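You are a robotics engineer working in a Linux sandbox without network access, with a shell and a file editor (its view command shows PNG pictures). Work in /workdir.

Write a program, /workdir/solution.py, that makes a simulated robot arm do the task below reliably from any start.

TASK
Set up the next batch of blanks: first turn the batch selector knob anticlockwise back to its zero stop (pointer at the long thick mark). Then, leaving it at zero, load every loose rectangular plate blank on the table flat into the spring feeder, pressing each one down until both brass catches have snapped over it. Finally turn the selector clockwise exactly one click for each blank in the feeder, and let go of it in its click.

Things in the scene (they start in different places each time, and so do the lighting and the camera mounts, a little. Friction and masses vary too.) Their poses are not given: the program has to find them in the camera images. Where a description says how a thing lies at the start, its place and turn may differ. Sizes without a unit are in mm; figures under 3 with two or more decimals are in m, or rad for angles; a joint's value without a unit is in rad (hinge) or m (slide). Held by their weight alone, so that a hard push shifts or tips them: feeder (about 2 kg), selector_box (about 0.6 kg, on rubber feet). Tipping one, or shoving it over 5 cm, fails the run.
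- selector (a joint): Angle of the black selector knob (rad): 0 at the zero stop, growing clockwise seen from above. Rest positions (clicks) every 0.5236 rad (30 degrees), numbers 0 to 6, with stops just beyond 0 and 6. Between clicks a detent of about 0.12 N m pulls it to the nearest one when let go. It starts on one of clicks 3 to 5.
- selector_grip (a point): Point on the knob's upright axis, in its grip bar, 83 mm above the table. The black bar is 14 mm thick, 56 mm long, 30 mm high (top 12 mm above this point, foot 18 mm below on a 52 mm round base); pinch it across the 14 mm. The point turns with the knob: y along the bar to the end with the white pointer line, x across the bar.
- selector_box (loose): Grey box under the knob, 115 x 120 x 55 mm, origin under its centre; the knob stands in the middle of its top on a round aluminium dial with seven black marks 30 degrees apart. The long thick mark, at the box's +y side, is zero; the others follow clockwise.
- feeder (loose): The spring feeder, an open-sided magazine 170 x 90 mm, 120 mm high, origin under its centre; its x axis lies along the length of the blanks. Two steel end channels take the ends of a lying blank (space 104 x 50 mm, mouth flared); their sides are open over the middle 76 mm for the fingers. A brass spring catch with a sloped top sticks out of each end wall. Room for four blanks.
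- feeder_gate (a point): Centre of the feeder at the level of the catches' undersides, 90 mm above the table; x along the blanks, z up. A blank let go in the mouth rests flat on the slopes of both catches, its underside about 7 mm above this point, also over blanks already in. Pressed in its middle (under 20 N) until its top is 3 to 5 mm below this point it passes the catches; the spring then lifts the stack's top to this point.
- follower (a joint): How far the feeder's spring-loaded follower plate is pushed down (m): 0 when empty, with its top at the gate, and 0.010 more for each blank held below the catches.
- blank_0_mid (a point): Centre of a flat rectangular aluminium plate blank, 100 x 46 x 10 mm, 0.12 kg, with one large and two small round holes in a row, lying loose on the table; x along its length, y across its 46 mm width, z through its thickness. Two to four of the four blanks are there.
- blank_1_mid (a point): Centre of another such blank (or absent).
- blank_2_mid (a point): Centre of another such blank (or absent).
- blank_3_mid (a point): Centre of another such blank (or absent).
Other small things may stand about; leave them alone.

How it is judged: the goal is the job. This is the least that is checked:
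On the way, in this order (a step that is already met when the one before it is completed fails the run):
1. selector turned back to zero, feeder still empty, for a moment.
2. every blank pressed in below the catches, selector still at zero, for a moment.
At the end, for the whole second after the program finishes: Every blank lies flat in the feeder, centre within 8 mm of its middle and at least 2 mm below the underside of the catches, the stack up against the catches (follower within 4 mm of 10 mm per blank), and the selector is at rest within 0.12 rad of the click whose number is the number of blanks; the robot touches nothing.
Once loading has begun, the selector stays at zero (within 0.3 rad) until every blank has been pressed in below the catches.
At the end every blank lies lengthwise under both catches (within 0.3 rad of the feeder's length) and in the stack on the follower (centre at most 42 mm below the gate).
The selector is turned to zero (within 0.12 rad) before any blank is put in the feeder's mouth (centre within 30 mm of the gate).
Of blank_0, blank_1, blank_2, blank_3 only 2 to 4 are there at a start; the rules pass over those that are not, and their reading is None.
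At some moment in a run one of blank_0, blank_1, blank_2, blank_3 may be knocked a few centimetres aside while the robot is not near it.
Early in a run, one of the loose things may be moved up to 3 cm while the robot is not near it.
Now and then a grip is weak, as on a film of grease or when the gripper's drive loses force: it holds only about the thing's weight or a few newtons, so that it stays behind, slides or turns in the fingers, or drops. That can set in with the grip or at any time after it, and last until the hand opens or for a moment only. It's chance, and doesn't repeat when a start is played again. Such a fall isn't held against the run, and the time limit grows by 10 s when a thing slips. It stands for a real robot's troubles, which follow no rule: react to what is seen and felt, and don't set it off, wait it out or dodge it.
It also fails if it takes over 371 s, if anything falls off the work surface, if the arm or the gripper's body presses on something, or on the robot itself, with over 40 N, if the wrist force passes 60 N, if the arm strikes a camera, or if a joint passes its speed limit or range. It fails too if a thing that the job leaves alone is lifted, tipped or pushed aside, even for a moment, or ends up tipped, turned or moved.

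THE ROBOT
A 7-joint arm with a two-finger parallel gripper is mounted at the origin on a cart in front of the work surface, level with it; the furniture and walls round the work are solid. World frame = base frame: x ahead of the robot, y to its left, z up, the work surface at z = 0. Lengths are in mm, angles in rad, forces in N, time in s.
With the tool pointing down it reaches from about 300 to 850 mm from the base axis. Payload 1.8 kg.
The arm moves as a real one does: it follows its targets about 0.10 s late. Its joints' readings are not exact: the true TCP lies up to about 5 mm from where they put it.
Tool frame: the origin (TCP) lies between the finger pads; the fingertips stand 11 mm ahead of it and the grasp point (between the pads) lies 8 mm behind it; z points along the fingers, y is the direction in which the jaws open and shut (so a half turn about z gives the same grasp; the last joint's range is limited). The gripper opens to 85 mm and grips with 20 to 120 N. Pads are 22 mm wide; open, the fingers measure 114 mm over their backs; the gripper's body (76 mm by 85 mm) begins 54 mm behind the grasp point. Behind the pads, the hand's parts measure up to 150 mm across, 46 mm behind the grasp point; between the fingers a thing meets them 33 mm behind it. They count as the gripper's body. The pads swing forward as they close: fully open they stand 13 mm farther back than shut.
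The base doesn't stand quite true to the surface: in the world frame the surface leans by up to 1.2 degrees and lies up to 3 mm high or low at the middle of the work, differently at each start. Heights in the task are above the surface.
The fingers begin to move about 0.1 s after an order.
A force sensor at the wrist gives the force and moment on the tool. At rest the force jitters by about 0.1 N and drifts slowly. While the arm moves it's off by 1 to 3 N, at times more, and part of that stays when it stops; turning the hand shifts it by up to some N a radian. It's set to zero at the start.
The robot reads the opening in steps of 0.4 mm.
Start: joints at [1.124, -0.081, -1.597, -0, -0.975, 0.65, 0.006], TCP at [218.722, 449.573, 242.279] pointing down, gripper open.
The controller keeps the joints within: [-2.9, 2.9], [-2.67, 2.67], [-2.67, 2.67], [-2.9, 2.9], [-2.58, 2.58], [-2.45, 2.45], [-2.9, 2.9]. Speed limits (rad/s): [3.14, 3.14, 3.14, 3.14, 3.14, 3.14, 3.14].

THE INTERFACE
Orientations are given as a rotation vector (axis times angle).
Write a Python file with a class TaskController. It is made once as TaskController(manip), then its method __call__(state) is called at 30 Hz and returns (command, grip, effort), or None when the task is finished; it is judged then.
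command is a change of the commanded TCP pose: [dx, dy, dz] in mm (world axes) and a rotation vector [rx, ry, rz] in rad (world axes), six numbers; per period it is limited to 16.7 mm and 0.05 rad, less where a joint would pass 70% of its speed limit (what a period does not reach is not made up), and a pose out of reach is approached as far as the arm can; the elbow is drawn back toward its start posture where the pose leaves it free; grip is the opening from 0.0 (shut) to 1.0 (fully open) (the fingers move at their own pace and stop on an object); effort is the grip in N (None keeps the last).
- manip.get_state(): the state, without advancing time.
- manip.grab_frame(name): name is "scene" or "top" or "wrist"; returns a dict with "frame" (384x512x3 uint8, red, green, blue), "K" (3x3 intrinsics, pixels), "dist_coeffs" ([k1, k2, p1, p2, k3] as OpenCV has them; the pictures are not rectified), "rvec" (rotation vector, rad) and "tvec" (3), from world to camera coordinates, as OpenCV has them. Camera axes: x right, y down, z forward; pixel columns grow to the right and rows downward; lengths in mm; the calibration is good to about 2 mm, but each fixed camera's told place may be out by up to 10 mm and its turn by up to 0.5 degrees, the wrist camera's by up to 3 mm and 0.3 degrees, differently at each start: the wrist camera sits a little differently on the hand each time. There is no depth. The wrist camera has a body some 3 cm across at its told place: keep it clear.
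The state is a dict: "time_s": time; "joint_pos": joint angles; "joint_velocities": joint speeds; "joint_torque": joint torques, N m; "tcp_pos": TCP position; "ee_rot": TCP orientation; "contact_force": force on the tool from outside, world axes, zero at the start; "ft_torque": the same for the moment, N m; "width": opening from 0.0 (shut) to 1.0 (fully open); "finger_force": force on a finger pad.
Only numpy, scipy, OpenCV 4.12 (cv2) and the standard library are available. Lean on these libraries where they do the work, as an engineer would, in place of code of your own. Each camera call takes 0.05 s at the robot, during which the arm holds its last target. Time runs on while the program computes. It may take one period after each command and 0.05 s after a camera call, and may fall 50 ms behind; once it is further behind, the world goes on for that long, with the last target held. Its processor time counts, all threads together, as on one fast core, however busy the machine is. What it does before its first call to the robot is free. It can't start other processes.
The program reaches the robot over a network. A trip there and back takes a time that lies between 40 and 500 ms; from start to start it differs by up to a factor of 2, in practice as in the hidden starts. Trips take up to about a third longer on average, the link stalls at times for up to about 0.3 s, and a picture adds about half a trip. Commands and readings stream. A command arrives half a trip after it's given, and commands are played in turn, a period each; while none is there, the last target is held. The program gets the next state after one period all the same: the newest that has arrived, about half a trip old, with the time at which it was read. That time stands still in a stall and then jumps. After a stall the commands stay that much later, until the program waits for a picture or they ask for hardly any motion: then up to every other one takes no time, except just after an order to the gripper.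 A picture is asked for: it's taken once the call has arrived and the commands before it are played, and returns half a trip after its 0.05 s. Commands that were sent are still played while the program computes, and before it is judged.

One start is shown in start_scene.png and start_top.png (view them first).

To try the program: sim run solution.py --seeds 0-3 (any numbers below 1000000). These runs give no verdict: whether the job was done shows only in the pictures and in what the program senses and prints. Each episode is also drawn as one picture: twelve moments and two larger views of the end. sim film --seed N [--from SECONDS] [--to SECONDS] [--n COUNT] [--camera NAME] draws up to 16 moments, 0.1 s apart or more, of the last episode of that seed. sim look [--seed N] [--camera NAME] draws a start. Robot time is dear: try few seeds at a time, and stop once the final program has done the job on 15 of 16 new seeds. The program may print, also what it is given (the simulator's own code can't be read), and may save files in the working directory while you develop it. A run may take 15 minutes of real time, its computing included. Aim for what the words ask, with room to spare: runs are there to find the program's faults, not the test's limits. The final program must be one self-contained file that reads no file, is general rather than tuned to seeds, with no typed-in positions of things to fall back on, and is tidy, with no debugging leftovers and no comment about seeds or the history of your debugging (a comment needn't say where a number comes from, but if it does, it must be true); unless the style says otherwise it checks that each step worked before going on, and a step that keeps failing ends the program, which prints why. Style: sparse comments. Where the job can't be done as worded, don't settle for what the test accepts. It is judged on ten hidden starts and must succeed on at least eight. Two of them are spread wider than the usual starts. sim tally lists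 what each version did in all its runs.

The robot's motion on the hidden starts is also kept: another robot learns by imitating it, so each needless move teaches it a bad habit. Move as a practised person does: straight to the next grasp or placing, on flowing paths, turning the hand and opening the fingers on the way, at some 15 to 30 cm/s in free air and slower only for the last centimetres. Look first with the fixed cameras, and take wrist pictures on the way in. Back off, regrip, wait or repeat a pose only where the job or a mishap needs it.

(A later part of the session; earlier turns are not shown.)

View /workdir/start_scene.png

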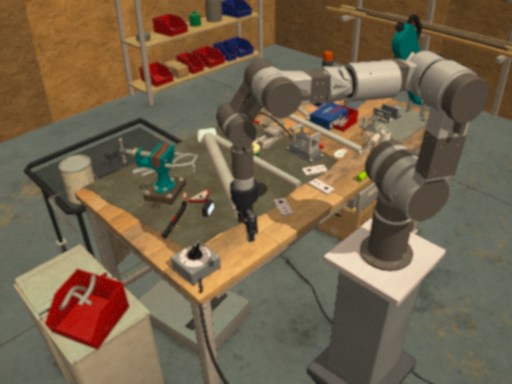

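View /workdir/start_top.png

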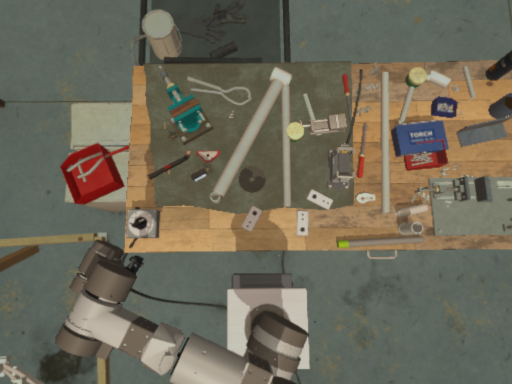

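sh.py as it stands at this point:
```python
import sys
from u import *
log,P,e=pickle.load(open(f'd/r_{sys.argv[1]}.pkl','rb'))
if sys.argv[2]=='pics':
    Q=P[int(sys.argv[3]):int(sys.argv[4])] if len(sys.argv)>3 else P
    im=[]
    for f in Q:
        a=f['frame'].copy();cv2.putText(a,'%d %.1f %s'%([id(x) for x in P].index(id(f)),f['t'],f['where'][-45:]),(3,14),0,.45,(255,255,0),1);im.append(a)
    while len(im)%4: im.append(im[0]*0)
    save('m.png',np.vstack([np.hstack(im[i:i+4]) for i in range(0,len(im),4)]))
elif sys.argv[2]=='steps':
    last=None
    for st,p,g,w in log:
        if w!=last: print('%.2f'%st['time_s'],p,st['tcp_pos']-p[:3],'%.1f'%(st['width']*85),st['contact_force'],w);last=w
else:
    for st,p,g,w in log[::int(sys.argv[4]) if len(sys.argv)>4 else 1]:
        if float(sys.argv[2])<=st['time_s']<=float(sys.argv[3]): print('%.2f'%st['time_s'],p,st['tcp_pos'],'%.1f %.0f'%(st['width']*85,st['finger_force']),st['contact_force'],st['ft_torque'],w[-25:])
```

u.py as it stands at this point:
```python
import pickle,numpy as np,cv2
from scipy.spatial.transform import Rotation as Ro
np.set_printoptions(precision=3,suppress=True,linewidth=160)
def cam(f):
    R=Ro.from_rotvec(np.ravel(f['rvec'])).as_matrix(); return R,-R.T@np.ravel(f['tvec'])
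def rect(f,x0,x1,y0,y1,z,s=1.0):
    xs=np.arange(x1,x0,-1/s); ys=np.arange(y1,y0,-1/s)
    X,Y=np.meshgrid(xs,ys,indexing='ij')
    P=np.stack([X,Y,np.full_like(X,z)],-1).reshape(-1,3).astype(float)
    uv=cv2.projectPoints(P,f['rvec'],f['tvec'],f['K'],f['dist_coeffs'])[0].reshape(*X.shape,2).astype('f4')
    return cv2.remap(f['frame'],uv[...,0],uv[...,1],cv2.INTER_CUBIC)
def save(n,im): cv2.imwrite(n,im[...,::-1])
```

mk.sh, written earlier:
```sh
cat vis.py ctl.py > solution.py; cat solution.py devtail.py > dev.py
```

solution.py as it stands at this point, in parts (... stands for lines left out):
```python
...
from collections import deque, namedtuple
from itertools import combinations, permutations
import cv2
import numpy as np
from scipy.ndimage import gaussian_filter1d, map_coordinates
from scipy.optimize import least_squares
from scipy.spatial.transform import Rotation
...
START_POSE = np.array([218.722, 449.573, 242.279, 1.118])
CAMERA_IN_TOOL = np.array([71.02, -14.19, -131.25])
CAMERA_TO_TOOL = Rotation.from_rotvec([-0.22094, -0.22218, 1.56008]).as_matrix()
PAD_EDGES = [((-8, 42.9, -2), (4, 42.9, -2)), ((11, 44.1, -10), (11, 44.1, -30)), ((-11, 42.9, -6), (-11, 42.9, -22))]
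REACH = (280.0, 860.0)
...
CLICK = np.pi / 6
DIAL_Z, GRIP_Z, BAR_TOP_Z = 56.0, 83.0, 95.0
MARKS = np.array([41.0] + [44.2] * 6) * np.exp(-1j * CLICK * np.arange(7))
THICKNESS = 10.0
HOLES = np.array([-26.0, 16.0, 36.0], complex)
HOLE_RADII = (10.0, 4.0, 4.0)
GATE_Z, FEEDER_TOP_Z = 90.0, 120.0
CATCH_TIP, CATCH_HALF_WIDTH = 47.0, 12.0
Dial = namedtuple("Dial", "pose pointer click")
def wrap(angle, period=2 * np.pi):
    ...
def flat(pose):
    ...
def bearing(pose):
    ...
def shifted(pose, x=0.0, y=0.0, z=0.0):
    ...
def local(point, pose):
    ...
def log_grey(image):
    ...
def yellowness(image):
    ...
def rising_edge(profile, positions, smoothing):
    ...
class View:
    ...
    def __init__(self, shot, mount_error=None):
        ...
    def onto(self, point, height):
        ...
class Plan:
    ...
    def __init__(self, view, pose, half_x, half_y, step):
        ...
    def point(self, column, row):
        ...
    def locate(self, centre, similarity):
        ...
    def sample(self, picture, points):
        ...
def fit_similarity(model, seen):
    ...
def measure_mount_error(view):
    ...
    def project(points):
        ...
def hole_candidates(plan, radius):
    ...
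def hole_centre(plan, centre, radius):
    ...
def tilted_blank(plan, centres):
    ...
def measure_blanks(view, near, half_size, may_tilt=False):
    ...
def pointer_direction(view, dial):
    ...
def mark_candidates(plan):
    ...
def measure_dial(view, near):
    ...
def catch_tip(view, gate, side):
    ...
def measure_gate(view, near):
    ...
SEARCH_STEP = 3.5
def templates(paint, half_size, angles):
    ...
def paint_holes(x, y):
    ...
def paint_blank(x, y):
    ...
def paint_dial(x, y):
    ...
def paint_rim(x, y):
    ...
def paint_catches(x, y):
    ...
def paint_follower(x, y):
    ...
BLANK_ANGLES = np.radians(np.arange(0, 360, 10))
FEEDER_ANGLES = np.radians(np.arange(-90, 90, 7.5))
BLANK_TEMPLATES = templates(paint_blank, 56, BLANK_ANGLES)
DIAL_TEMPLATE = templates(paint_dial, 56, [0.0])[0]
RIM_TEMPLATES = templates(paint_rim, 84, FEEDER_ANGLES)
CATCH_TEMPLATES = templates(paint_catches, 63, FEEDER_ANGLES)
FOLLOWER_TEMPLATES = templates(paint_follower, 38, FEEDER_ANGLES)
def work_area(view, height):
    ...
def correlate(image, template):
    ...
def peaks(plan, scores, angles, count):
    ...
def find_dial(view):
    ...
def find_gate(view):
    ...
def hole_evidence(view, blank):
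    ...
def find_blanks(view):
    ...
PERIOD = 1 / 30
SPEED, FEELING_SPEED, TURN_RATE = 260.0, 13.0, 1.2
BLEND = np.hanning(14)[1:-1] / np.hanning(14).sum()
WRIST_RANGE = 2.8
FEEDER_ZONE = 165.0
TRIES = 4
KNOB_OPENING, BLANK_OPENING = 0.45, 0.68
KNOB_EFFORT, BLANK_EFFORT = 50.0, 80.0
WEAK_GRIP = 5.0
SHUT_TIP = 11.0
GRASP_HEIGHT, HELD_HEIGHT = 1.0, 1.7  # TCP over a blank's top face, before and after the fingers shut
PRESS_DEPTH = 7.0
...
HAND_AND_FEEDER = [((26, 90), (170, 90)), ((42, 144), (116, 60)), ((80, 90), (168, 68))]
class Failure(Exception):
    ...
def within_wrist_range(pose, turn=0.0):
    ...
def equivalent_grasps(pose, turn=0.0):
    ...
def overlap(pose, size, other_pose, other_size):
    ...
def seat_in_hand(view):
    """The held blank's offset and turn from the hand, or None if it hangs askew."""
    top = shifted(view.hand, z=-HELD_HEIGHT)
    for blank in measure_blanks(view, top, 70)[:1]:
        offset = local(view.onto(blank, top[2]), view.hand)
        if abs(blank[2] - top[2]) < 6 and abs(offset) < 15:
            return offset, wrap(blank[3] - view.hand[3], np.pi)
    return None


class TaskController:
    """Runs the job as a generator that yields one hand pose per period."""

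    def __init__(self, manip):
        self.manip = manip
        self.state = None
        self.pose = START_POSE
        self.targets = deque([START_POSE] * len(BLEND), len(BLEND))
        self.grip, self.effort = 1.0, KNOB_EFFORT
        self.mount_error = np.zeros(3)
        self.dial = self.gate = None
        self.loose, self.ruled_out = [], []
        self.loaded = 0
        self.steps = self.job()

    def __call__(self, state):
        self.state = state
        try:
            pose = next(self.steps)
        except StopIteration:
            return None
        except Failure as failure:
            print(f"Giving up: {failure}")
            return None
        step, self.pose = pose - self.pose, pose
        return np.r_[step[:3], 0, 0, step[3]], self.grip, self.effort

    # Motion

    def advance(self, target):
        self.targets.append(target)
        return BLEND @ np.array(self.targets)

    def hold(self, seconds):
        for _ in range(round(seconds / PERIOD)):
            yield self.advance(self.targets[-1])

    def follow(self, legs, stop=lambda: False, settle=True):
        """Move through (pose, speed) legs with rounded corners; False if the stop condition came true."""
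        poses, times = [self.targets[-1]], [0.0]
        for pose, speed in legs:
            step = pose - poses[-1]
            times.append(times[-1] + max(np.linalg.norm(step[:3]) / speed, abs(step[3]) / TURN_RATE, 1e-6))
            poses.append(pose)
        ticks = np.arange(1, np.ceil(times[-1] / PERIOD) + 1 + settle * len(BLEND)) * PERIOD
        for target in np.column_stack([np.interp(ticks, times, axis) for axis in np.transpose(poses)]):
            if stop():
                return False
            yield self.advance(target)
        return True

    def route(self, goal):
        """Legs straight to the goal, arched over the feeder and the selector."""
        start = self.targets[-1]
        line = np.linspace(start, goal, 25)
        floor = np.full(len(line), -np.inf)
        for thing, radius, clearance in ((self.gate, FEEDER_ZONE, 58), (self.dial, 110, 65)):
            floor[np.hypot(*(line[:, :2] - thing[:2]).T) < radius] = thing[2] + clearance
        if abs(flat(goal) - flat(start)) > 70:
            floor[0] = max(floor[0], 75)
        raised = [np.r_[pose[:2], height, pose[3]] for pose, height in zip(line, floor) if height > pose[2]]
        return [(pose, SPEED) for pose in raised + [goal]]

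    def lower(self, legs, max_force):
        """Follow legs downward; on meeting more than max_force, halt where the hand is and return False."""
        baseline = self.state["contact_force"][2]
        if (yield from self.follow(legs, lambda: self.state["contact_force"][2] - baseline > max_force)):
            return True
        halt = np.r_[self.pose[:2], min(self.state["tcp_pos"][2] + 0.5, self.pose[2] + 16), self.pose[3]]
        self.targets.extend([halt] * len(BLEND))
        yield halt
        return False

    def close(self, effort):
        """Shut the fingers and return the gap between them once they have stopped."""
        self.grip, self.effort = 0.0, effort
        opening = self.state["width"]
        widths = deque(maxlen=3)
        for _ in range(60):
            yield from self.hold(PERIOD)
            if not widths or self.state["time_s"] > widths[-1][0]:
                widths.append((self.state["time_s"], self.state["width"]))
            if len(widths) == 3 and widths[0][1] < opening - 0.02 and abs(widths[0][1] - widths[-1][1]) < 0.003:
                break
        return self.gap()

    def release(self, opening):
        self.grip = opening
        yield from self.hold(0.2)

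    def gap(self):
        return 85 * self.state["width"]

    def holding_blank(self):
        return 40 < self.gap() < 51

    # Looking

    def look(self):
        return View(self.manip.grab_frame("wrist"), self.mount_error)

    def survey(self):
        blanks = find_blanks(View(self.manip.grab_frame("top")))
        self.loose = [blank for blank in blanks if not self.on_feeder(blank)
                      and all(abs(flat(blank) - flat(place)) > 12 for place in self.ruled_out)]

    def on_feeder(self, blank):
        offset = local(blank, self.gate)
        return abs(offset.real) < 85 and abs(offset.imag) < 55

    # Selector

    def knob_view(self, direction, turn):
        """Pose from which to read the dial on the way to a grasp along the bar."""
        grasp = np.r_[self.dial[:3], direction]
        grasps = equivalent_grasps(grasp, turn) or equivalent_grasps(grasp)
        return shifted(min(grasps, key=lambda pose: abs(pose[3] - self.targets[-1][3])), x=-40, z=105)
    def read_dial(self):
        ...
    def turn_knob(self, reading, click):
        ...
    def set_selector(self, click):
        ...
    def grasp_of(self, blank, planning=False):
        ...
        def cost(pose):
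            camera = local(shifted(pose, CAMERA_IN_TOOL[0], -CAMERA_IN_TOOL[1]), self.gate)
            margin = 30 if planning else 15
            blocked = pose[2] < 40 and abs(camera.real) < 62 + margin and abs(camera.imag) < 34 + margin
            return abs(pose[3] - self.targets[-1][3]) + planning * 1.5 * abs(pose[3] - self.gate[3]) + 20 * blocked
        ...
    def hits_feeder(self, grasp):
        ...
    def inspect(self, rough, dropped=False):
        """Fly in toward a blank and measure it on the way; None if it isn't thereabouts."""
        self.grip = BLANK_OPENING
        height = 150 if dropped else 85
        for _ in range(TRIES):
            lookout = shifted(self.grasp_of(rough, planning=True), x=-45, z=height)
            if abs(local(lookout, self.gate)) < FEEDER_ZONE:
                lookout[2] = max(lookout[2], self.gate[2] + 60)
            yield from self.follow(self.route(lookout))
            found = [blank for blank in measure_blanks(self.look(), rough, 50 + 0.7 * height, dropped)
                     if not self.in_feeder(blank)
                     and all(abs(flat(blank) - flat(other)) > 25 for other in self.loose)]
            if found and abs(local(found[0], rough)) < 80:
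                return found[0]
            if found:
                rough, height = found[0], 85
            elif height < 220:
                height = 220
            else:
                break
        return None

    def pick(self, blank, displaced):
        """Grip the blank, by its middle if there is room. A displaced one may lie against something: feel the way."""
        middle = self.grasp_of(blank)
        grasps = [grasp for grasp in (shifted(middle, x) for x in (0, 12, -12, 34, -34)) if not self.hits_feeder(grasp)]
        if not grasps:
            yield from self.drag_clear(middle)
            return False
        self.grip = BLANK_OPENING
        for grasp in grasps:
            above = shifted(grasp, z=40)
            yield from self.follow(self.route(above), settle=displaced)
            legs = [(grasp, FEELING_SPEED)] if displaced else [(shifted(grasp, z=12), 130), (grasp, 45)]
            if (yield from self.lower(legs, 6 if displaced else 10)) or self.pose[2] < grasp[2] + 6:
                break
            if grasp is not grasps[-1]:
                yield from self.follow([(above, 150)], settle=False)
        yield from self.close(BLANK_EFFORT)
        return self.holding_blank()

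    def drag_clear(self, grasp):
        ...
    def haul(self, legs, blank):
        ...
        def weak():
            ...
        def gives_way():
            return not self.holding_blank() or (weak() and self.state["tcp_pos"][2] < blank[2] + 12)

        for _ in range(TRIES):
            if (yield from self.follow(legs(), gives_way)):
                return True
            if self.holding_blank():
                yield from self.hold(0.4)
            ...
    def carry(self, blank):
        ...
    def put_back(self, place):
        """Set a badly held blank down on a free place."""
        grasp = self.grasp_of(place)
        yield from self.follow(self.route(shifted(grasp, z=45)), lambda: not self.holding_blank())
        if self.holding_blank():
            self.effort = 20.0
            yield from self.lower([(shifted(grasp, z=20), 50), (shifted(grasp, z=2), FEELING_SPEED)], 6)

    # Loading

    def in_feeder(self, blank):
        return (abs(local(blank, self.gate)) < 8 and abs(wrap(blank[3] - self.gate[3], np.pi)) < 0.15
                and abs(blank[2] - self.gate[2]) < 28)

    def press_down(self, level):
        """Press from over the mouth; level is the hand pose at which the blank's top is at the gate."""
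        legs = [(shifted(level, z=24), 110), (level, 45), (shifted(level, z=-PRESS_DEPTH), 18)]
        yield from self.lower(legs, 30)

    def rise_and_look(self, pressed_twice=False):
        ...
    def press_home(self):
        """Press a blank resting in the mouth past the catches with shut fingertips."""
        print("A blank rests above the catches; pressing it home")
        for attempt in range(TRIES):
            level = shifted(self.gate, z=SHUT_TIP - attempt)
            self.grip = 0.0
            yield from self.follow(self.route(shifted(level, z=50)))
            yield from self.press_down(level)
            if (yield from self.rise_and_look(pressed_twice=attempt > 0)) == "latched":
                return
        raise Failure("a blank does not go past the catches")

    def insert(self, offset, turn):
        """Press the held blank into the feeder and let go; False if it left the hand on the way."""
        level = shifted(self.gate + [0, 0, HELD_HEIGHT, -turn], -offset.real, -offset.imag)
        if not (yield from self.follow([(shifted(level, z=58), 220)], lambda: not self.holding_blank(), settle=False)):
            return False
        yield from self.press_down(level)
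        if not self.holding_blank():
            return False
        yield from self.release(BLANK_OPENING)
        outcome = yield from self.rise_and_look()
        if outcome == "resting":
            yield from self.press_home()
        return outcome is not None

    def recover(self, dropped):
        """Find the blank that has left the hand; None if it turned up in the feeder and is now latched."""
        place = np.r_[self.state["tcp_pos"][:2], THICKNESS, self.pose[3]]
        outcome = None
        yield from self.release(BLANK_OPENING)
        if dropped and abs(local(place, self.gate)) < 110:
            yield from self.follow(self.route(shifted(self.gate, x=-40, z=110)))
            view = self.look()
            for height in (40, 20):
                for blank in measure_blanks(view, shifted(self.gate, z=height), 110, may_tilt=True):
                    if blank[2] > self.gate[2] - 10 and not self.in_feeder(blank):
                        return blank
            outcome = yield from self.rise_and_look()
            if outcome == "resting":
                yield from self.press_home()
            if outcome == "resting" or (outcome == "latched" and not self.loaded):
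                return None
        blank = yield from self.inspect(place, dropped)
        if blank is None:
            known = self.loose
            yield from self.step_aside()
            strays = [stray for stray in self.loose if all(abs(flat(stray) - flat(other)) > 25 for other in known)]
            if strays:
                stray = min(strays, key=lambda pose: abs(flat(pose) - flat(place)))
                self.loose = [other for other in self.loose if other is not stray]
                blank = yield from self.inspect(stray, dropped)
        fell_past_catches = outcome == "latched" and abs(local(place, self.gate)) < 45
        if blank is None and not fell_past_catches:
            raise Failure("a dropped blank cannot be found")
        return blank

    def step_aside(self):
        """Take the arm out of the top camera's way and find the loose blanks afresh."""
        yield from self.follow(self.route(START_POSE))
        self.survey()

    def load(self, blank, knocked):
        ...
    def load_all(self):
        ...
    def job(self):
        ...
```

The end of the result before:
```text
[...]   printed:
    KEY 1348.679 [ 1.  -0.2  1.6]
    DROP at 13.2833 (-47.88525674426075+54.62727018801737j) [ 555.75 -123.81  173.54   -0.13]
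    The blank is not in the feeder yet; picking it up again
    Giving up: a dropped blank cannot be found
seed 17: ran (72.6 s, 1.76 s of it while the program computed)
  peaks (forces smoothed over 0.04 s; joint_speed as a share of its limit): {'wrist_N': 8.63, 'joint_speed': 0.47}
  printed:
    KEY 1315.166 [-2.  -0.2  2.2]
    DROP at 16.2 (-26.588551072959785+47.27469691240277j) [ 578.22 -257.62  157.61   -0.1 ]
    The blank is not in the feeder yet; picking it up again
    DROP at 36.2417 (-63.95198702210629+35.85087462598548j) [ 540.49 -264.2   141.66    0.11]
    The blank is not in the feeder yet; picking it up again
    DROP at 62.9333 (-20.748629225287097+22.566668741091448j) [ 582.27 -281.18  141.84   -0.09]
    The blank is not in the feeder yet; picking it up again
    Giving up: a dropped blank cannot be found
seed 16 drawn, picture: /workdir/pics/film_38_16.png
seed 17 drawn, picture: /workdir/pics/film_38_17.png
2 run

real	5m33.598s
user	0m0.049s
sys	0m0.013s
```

```bash
cd /workdir; python3 sh.py 1348.679 pics 4 12; cp m.png m2.png; python3 sh.py 1315.166 pics 5 33
```

View /workdir/m2.png

View /workdir/m.png

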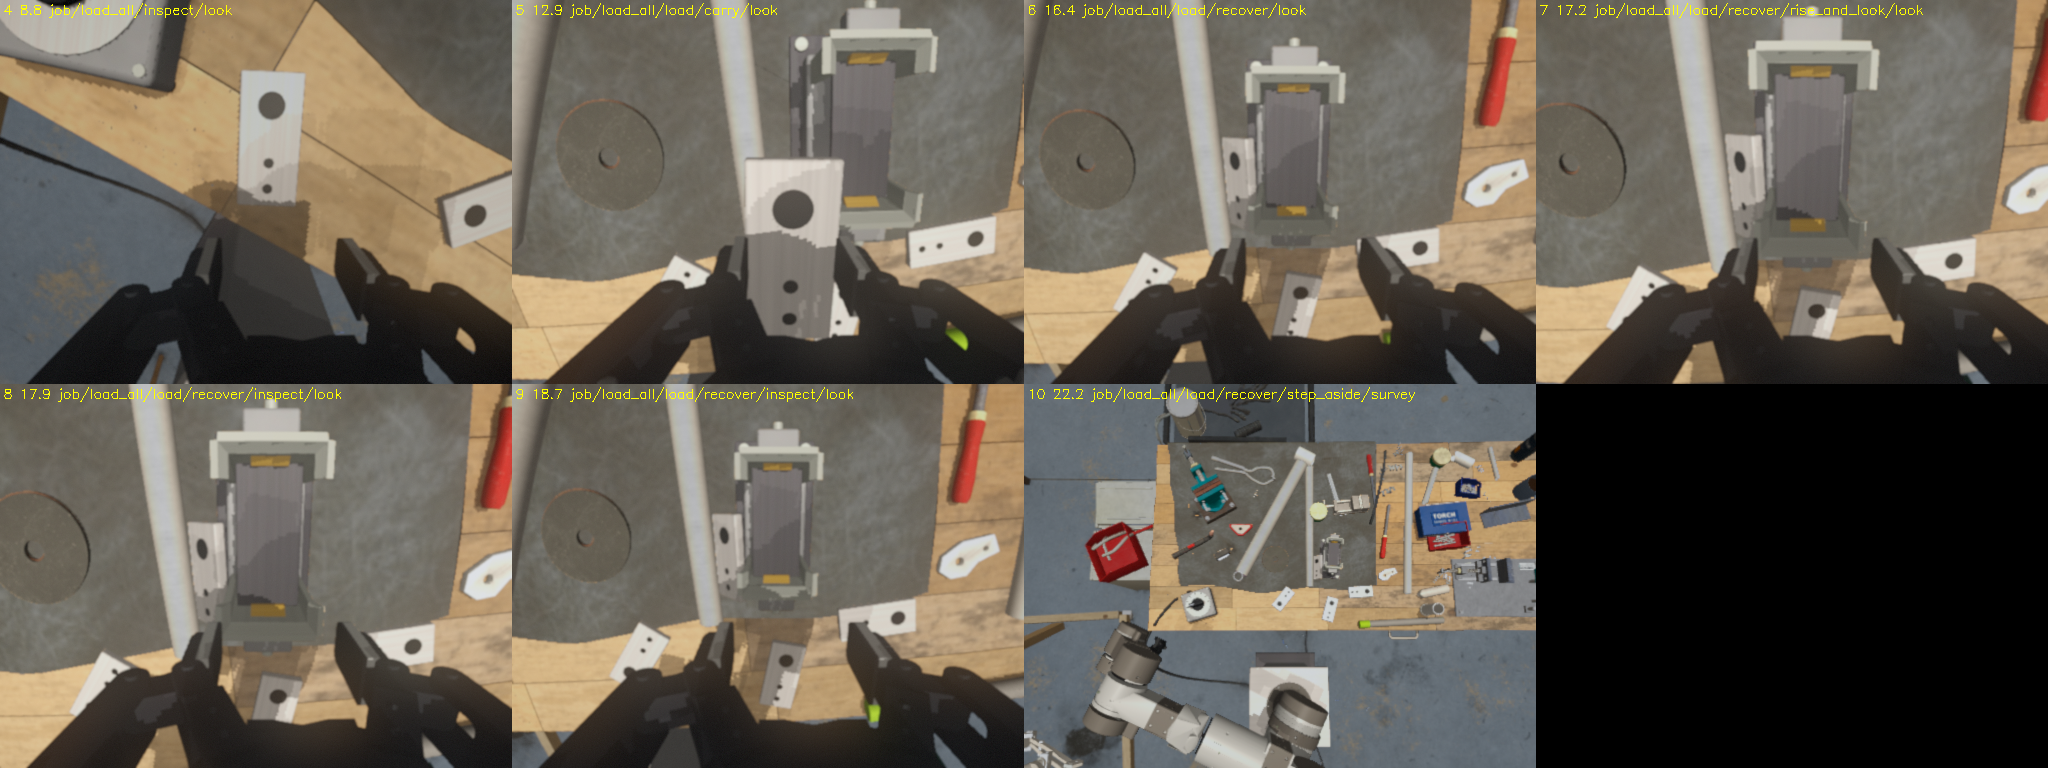

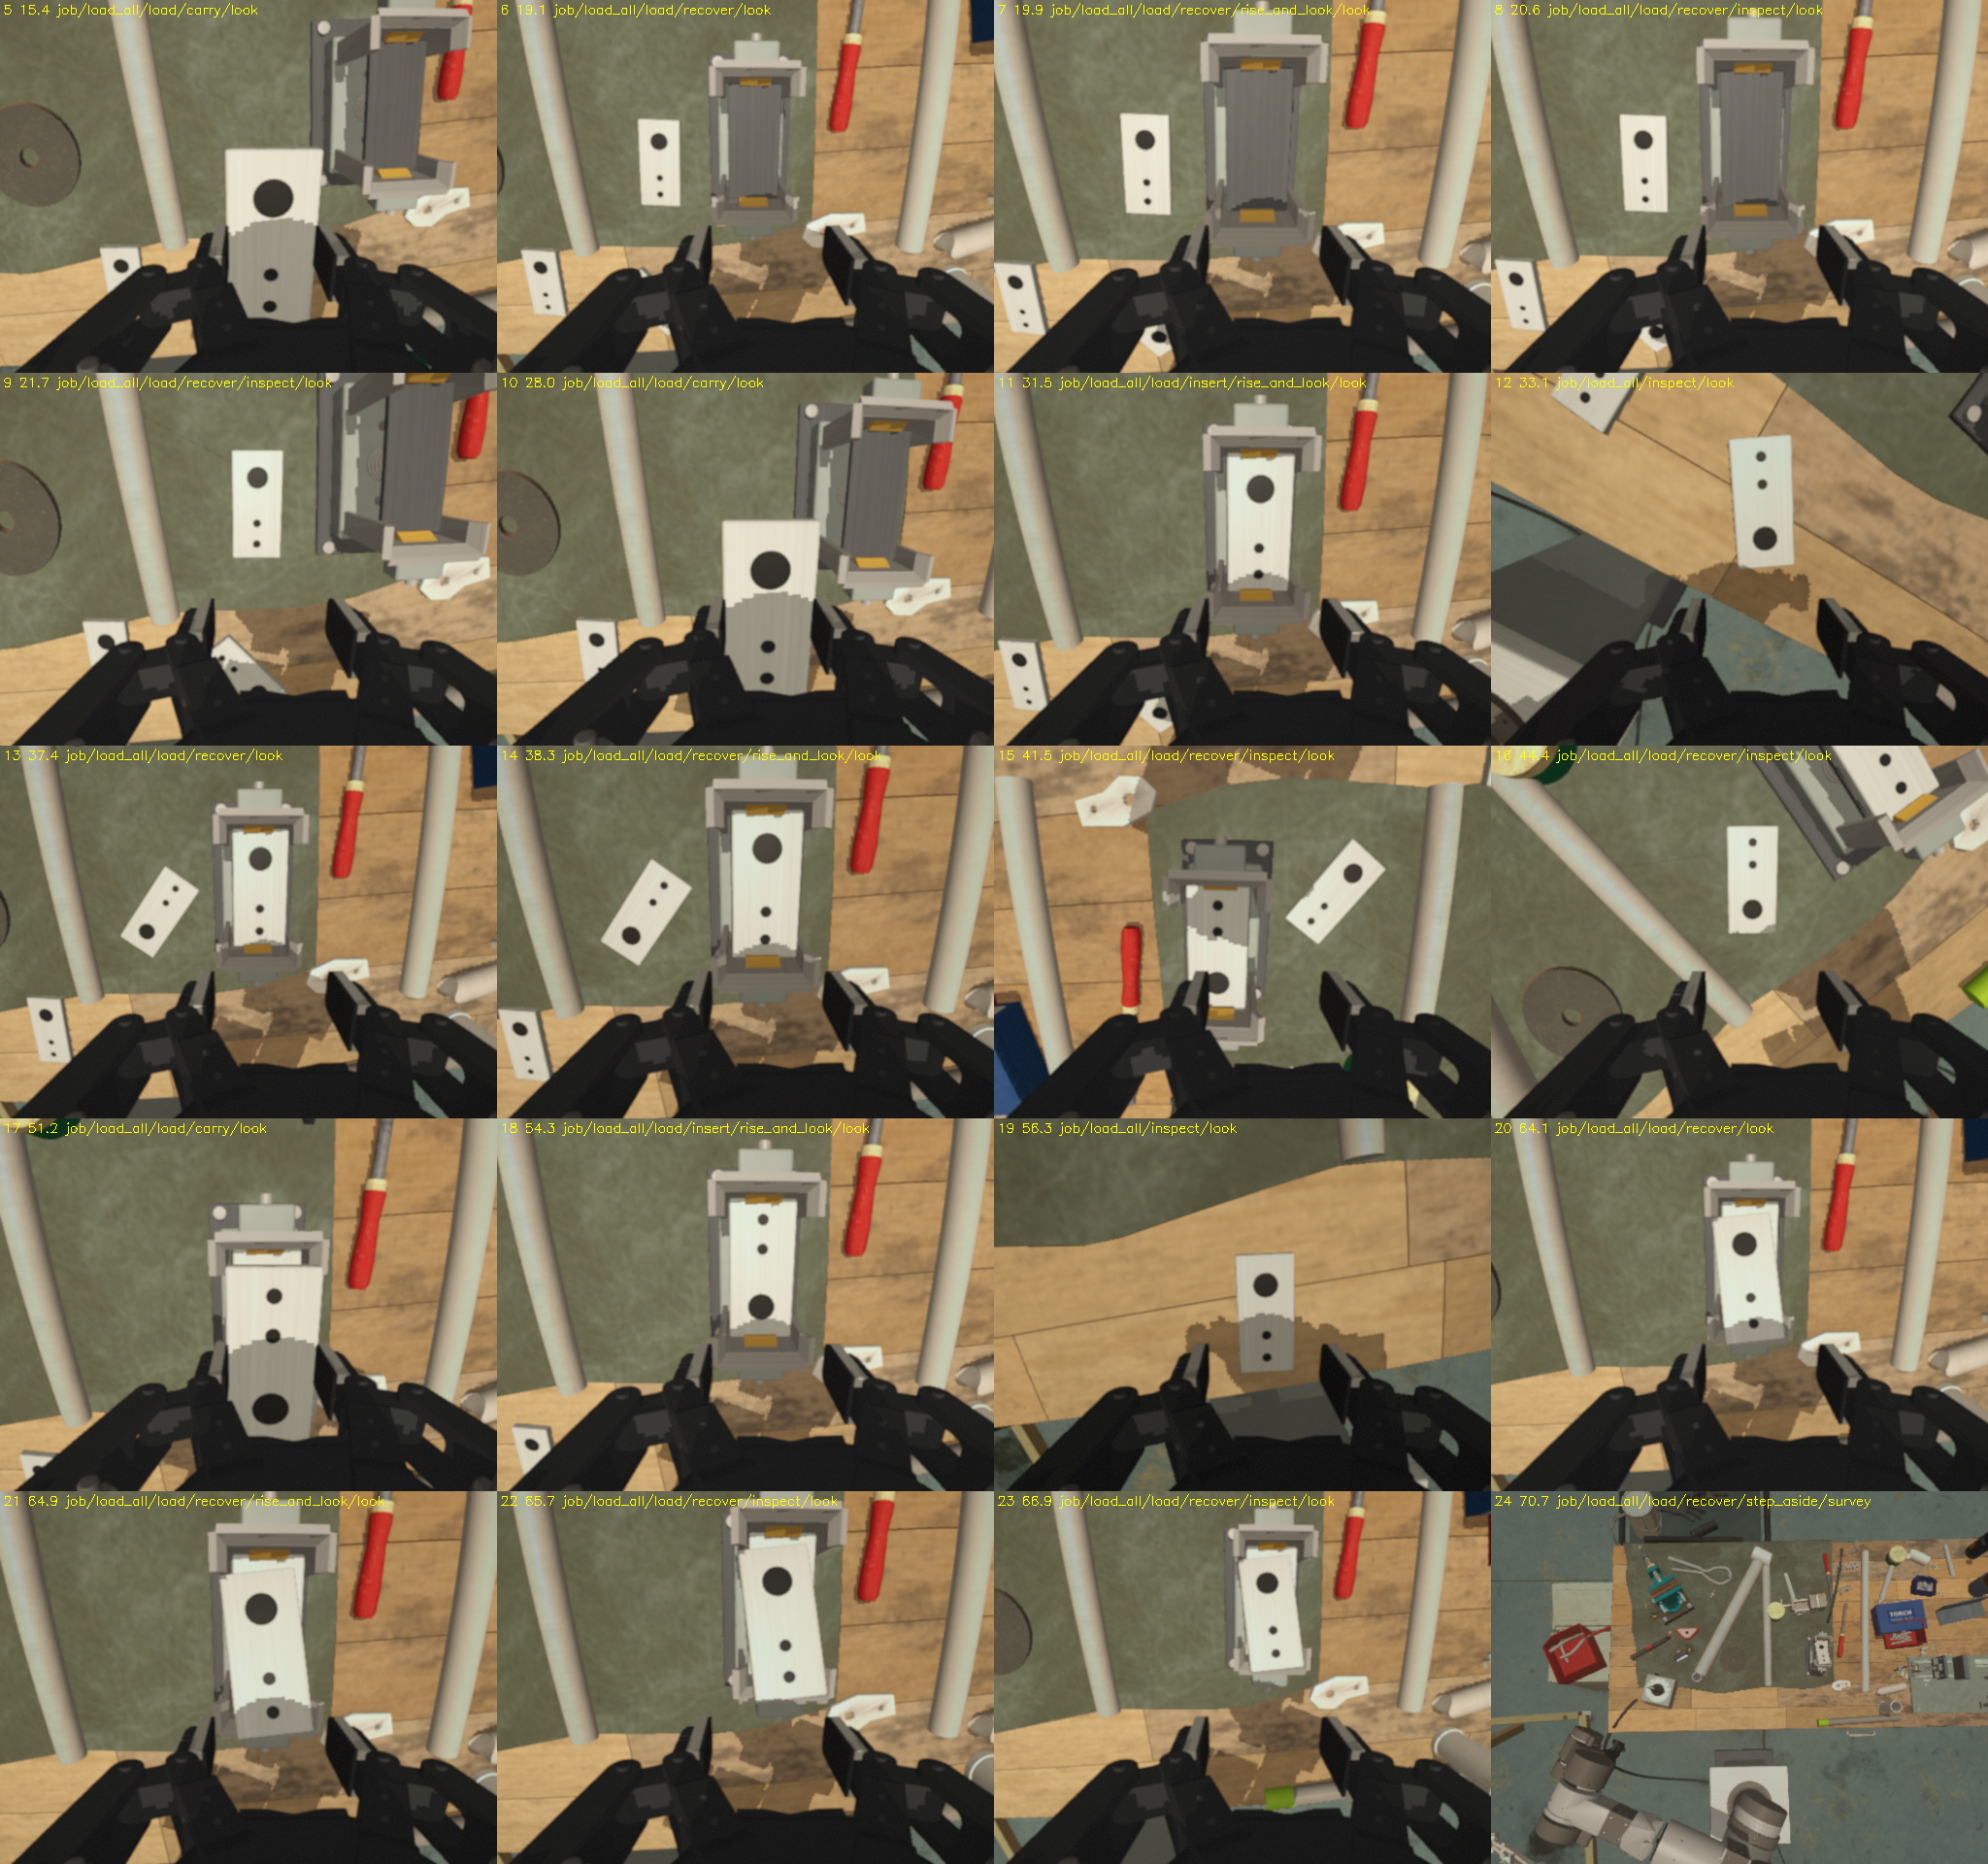

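```bash
cd /workdir; python3 -c "
from u import *
from solution import *
log,P,e=pickle.load(open('d/r_1315.166.pkl','rb'))
for i in (20,21,22):
  f=P[i];v=View(f,e);g=f['gate']
  for h in (40,20,7):
    for t in (False,True):
      print(i,h,t,[(np.round(local(b,g),1),(b-g)[2:]) for b in measure_blanks(v,shifted(g,z=h),110,t)])
"
```

```text
20 40 False [(np.complex128(-7.4+2.2j), array([27.948, -3.015]))]
20 40 True [(np.complex128(-7.2+2.1j), array([23.628, -3.024]))]
20 20 False [(np.complex128(-7.3+2.2j), array([28.15 , -3.015]))]
20 20 True [(np.complex128(-7.1+2.1j), array([23.925, -3.025]))]
20 7 False [(np.complex128(-7.4+2.2j), array([28.039, -3.015]))]
20 7 True [(np.complex128(-7.2+2.1j), array([23.749, -3.024]))]
21 40 False [(np.complex128(-7.3+2.5j), array([29.808, -3.008]))]
21 40 True [(np.complex128(-7+2.3j), array([24.728, -3.026]))]
21 20 False [(np.complex128(-7.3+2.5j), array([29.831, -3.008]))]
21 20 True [(np.complex128(-7+2.3j), array([24.757, -3.025]))]
21 7 False [(np.complex128(-7.3+2.5j), array([29.771, -3.009]))]
21 7 True [(np.complex128(-7+2.3j), array([24.664, -3.025]))]
22 40 False [(np.complex128(-8.2+1.9j), array([23.568, -2.98 ]))]
22 40 True [(np.complex128(-7+2.2j), array([24.728, -3.024]))]
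22 20 False [(np.complex128(-8.3+1.9j), array([23.449, -2.98 ]))]
22 20 True [(np.complex128(-7+2.3j), array([24.787, -3.025]))]
22 7 False [(np.complex128(-8.3+1.9j), array([23.451, -2.979]))]
22 7 True [(np.complex128(-7+2.3j), array([24.745, -3.024]))]
```

```bash
cd /workdir; python3 - <<'E'
s=open('ctl.py').read()
def R(a,b):
    global s
    assert a in s,a
    s=s.replace(a,b)
R('''        return (abs(local(blank, self.gate)) < 8 and abs(wrap(blank[3] - self.gate[3], np.pi)) < 0.15
                and abs(blank[2] - self.gate[2]) < 28)''','''        return (abs(local(blank, self.gate)) < 7 and abs(wrap(blank[3] - self.gate[3], np.pi)) < 0.1
                and abs(blank[2] - self.gate[2]) < 22)''')
R('''    def lower(self, legs, max_force):
        """Follow legs downward; on meeting more than max_force, halt where the hand is and return False."""
        baseline = self.state["contact_force"][2]
        if (yield from self.follow(legs, lambda: self.state["contact_force"][2] - baseline > max_force)):''','''    def lower(self, legs, max_force, stop=lambda: False):
        """Follow legs downward; on meeting more than max_force, halt where the hand is and return False."""
        baseline = self.state["contact_force"][2]
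        if (yield from self.follow(legs, lambda: stop() or self.state["contact_force"][2] - baseline > max_force)):''')
R("def press_down(self, level):","def press_down(self, level, stop=lambda: False):")
R("yield from self.lower(legs, 30)","yield from self.lower(legs, 30, stop)")
R('''        yield from self.press_down(level)
        if not self.holding_blank():''','''        yield from self.press_down(level, self.blank_lost)
        if self.blank_lost():''')
R('''    def holding_blank(self):
        return 40 < self.gap() < 51
''','''    def blank_lost(self):
        return not 40 < self.gap() < 51
''')
s=s.replace("lambda: not self.holding_blank()","self.blank_lost").replace("not self.holding_blank()","self.blank_lost()").replace("self.holding_blank()","not self.blank_lost()")
a=s.index("    def recover");b=s.index("    def step_aside")
s=s[:a]+'''    def strays(self, view, near, half_size, may_tilt):
        """Blanks in the view other than those known to lie loose elsewhere."""
        return [blank for blank in measure_blanks(view, near, half_size, may_tilt)
                if all(abs(flat(blank) - flat(other)) > 25 for other in self.loose)]

    def recover(self, dropped):
        """Find the blank that has left the hand; None if it turned up in the feeder and is now latched."""
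        place = np.r_[self.state["tcp_pos"][:2], THICKNESS, self.pose[3]]
        distance = abs(local(place, self.gate))
        yield from self.release(BLANK_OPENING)
        if dropped and distance < 110:
            yield from self.follow(self.route(shifted(self.gate, x=-40, z=110)))
            view = self.look()
            for blank in self.strays(view, shifted(self.gate, z=22), 110, True):
                if blank[2] > self.gate[2] - 10 and not self.in_feeder(blank):
                    return blank
                if self.in_feeder(blank) and blank[2] > self.gate[2] + 7:
                    yield from self.press_home()
                    return None
            on_table = [blank for blank in self.strays(view, place, 200, True) if blank[2] < 50]
            if on_table:
                place = on_table[0]
        blank = yield from self.inspect(place, dropped)
        if blank is None:
            blank = yield from self.search(place)
        if blank is None:
            # Let go over the mouth, it can fall right past the catches.
            if distance > 20:
                raise Failure("a dropped blank cannot be found lying flat")
            yield from self.follow(self.route(shifted(self.gate, z=60)), settle=False)
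            if (yield from self.rise_and_look()) != "latched":
                yield from self.press_home()
        return blank

    def search(self, place):
        """Look over the whole table for a blank that wasn't lying there before."""
        known = self.loose
        yield from self.step_aside()
        new = [blank for blank in self.loose if all(abs(flat(blank) - flat(other)) > 25 for other in known)]
        if not new:
            return None
        rough = min(new, key=lambda blank: abs(flat(blank) - flat(place)))
        self.loose = [blank for blank in self.loose if blank is not rough]
        return (yield from self.inspect(rough, dropped=True))

'''+s[b:]
R('''            found = [blank for blank in measure_blanks(self.look(), rough, 50 + 0.7 * height, dropped)
                     if not self.in_feeder(blank)
                     and all(abs(flat(blank) - flat(other)) > 25 for other in self.loose)]''','''            found = [blank for blank in self.strays(self.look(), rough, 50 + 0.7 * height, dropped)
                     if not self.in_feeder(blank)]''')
R('''            if on_table:
                place = on_table[0]
''','''            if on_table:
                place = on_table[0]
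            elif distance < 20 and not self.loaded and (yield from self.rise_and_look()) == "latched":
                return None
''')
R('''        if outcome == "resting":
            yield from self.press_home()
        return outcome is not None''','''        if outcome == "resting":
            yield from self.press_home()
        return outcome is not None''')
R("        blocked = pose[2] < 40 and abs","        blocked = pose[2] < 40 and abs")
# move strays to the looking section
a=s.index("    def strays");b=s.index("    def recover");blk=s[a:b];s=s[:a]+s[b:]
R("    # Selector\n",blk+"    # Selector\n")
R('''            if distance > 20:
''','''            if distance > 45:
''')
open('ctl.py','w').write(s)
E
sh mk.sh; python3 -m pyflakes solution.py; awk 'length>120' solution.py; grep -n "blank_lost" solution.py; (cat dev.py droptail.py; echo "DIST=[30,30,4,32]") > drop.py; time sim run drop.py --seeds 18
```

```text
562:    def blank_lost(self):
682:        return not self.blank_lost()
706:            return self.blank_lost() or (weak() and self.state["tcp_pos"][2] < blank[2] + 12)
711:            if not self.blank_lost():
713:            if weak() or self.blank_lost():
743:        yield from self.follow(self.route(shifted(grasp, z=45)), self.blank_lost)
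744:        if not self.blank_lost():
792:        if not (yield from self.follow([(shifted(level, z=58), 220)], self.blank_lost, settle=False)):
794:        yield from self.press_down(level, self.blank_lost)
795:        if self.blank_lost():
858:                if not seat and not self.blank_lost():
seed 18: ran (91.76 s, 1.02 s of it while the program computed)
  peaks (forces smoothed over 0.04 s; joint_speed as a share of its limit): {'wrist_N': 13.87, 'joint_speed': 0.45}
  printed:
    KEY 1320.572 [ 1.4 -1.2  2.2]
    DROP at 17.9333 (-13.757403409654216+25.35330220771346j) [ 661.2  -229.46  156.85   -0.26]
    The blank is not in the feeder yet; picking it up again
    A blank rests above the catches; pressing it home
    DROP at 27.8 (-26.269268221394565-12.21280846238204j) [ 639.44 -261.52  148.7    -0.06]
    The blank is not in the feeder yet; picking it up again
    The blank is not in the feeder yet; picking it up again
    DROP at 51.375 (-2.112336050587415-0.06453433240930923j) [ 665.83 -255.86  150.01   -0.25]
    The blank is not in the feeder yet; picking it up again
    A blank rests above the catches; pressing it home
    DROP at 62.2917 (-23.03486395665766+18.665198330751057j) [ 650.45 -232.48  148.89   -0.34]
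    The blank is not in the feeder yet; picking it up again
    The blank is not in the feeder yet; picking it up again
    Loaded 4 blanks and set the selector to 4
seed 18 drawn, picture: /workdir/pics/film_39_18.png
1 run

real	3m17.992s
user	0m0.057s
sys	0m0.005s
```

```bash
cd /workdir; python3 sh.py 1320.572 pics 5 33; sed -i 's/if distance > 45:/if distance > 20:/' ctl.py; sh mk.sh; md5sum solution.py; time sim run solution.py --seeds 100-107
```

View /workdir/m.png

```text
f9166c2c608efa7bb4feee605afd1667  solution.py
seed 100: stopped at 12.71 s: the force at the wrist passed 60 N (12.71 s, 0.27 s of it while the program computed)
  peaks (forces smoothed over 0.04 s; joint_speed as a share of its limit): {'wrist_N': 61.59, 'joint_speed': 0.39}
seed 101: ran (54.08 s, 0.82 s of it while the program computed)
  peaks (forces smoothed over 0.04 s; joint_speed as a share of its limit): {'wrist_N': 8.72, 'joint_speed': 0.39}
  printed:
    Loaded 4 blanks and set the selector to 4
seed 102: ran (37.19 s, 0.58 s of it while the program computed)
  peaks (forces smoothed over 0.04 s; joint_speed as a share of its limit): {'wrist_N': 8.07, 'joint_speed': 0.39}
  printed:
    Loaded 2 blanks and set the selector to 2
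seed 103: ran (36.96 s, 1.07 s of it while the program computed)
  peaks (forces smoothed over 0.04 s; joint_speed as a share of its limit): {'wrist_N': 10.05, 'joint_speed': 0.39}
  printed:
    Loaded 2 blanks and set the selector to 2
seed 104: ran (58.24 s, 0.99 s of it while the program computed)
  peaks (forces smoothed over 0.04 s; joint_speed as a share of its limit): {'wrist_N': 8.2, 'joint_speed': 0.39}
  printed:
    Loaded 4 blanks and set the selector to 4
seed 105: ran (43.49 s, 0.76 s of it while the program computed)
  peaks (forces smoothed over 0.04 s; joint_speed as a share of its limit): {'wrist_N': 8.27, 'joint_speed': 0.39}
  printed:
    Loaded 3 blanks and set the selector to 3
seed 106: ran (68.13 s, 0.78 s of it while the program computed)
  peaks (forces smoothed over 0.04 s; joint_speed as a share of its limit): {'wrist_N': 22.87, 'joint_speed': 0.4}
  printed:
    The blank is not in the feeder yet; picking it up again
    The blank is not in the feeder yet; picking it up again
    Loaded 4 blanks and set the selector to 4
seed 107: ran (44.39 s, 0.83 s of it while the program computed)
  peaks (forces smoothed over 0.04 s; joint_speed as a share of its limit): {'wrist_N': 7.85, 'joint_speed': 0.39}
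  printed:
    Loaded 3 blanks and set the selector to 3
seed 100 drawn, picture: /workdir/pics/film_47_100.png
seed 101 drawn, picture: /workdir/pics/film_47_101.png
seed 102 drawn, picture: /workdir/pics/film_47_102.png
seed 103 drawn, picture: /workdir/pics/film_47_103.png
seed 104 drawn, picture: /workdir/pics/film_47_104.png
seed 105 drawn, picture: /workdir/pics/film_47_105.png
seed 106 drawn, picture: /workdir/pics/film_47_106.png
seed 107 drawn, picture: /workdir/pics/film_47_107.png
8 run

real	4m54.372s
user	0m0.043s
sys	0m0.008s
```

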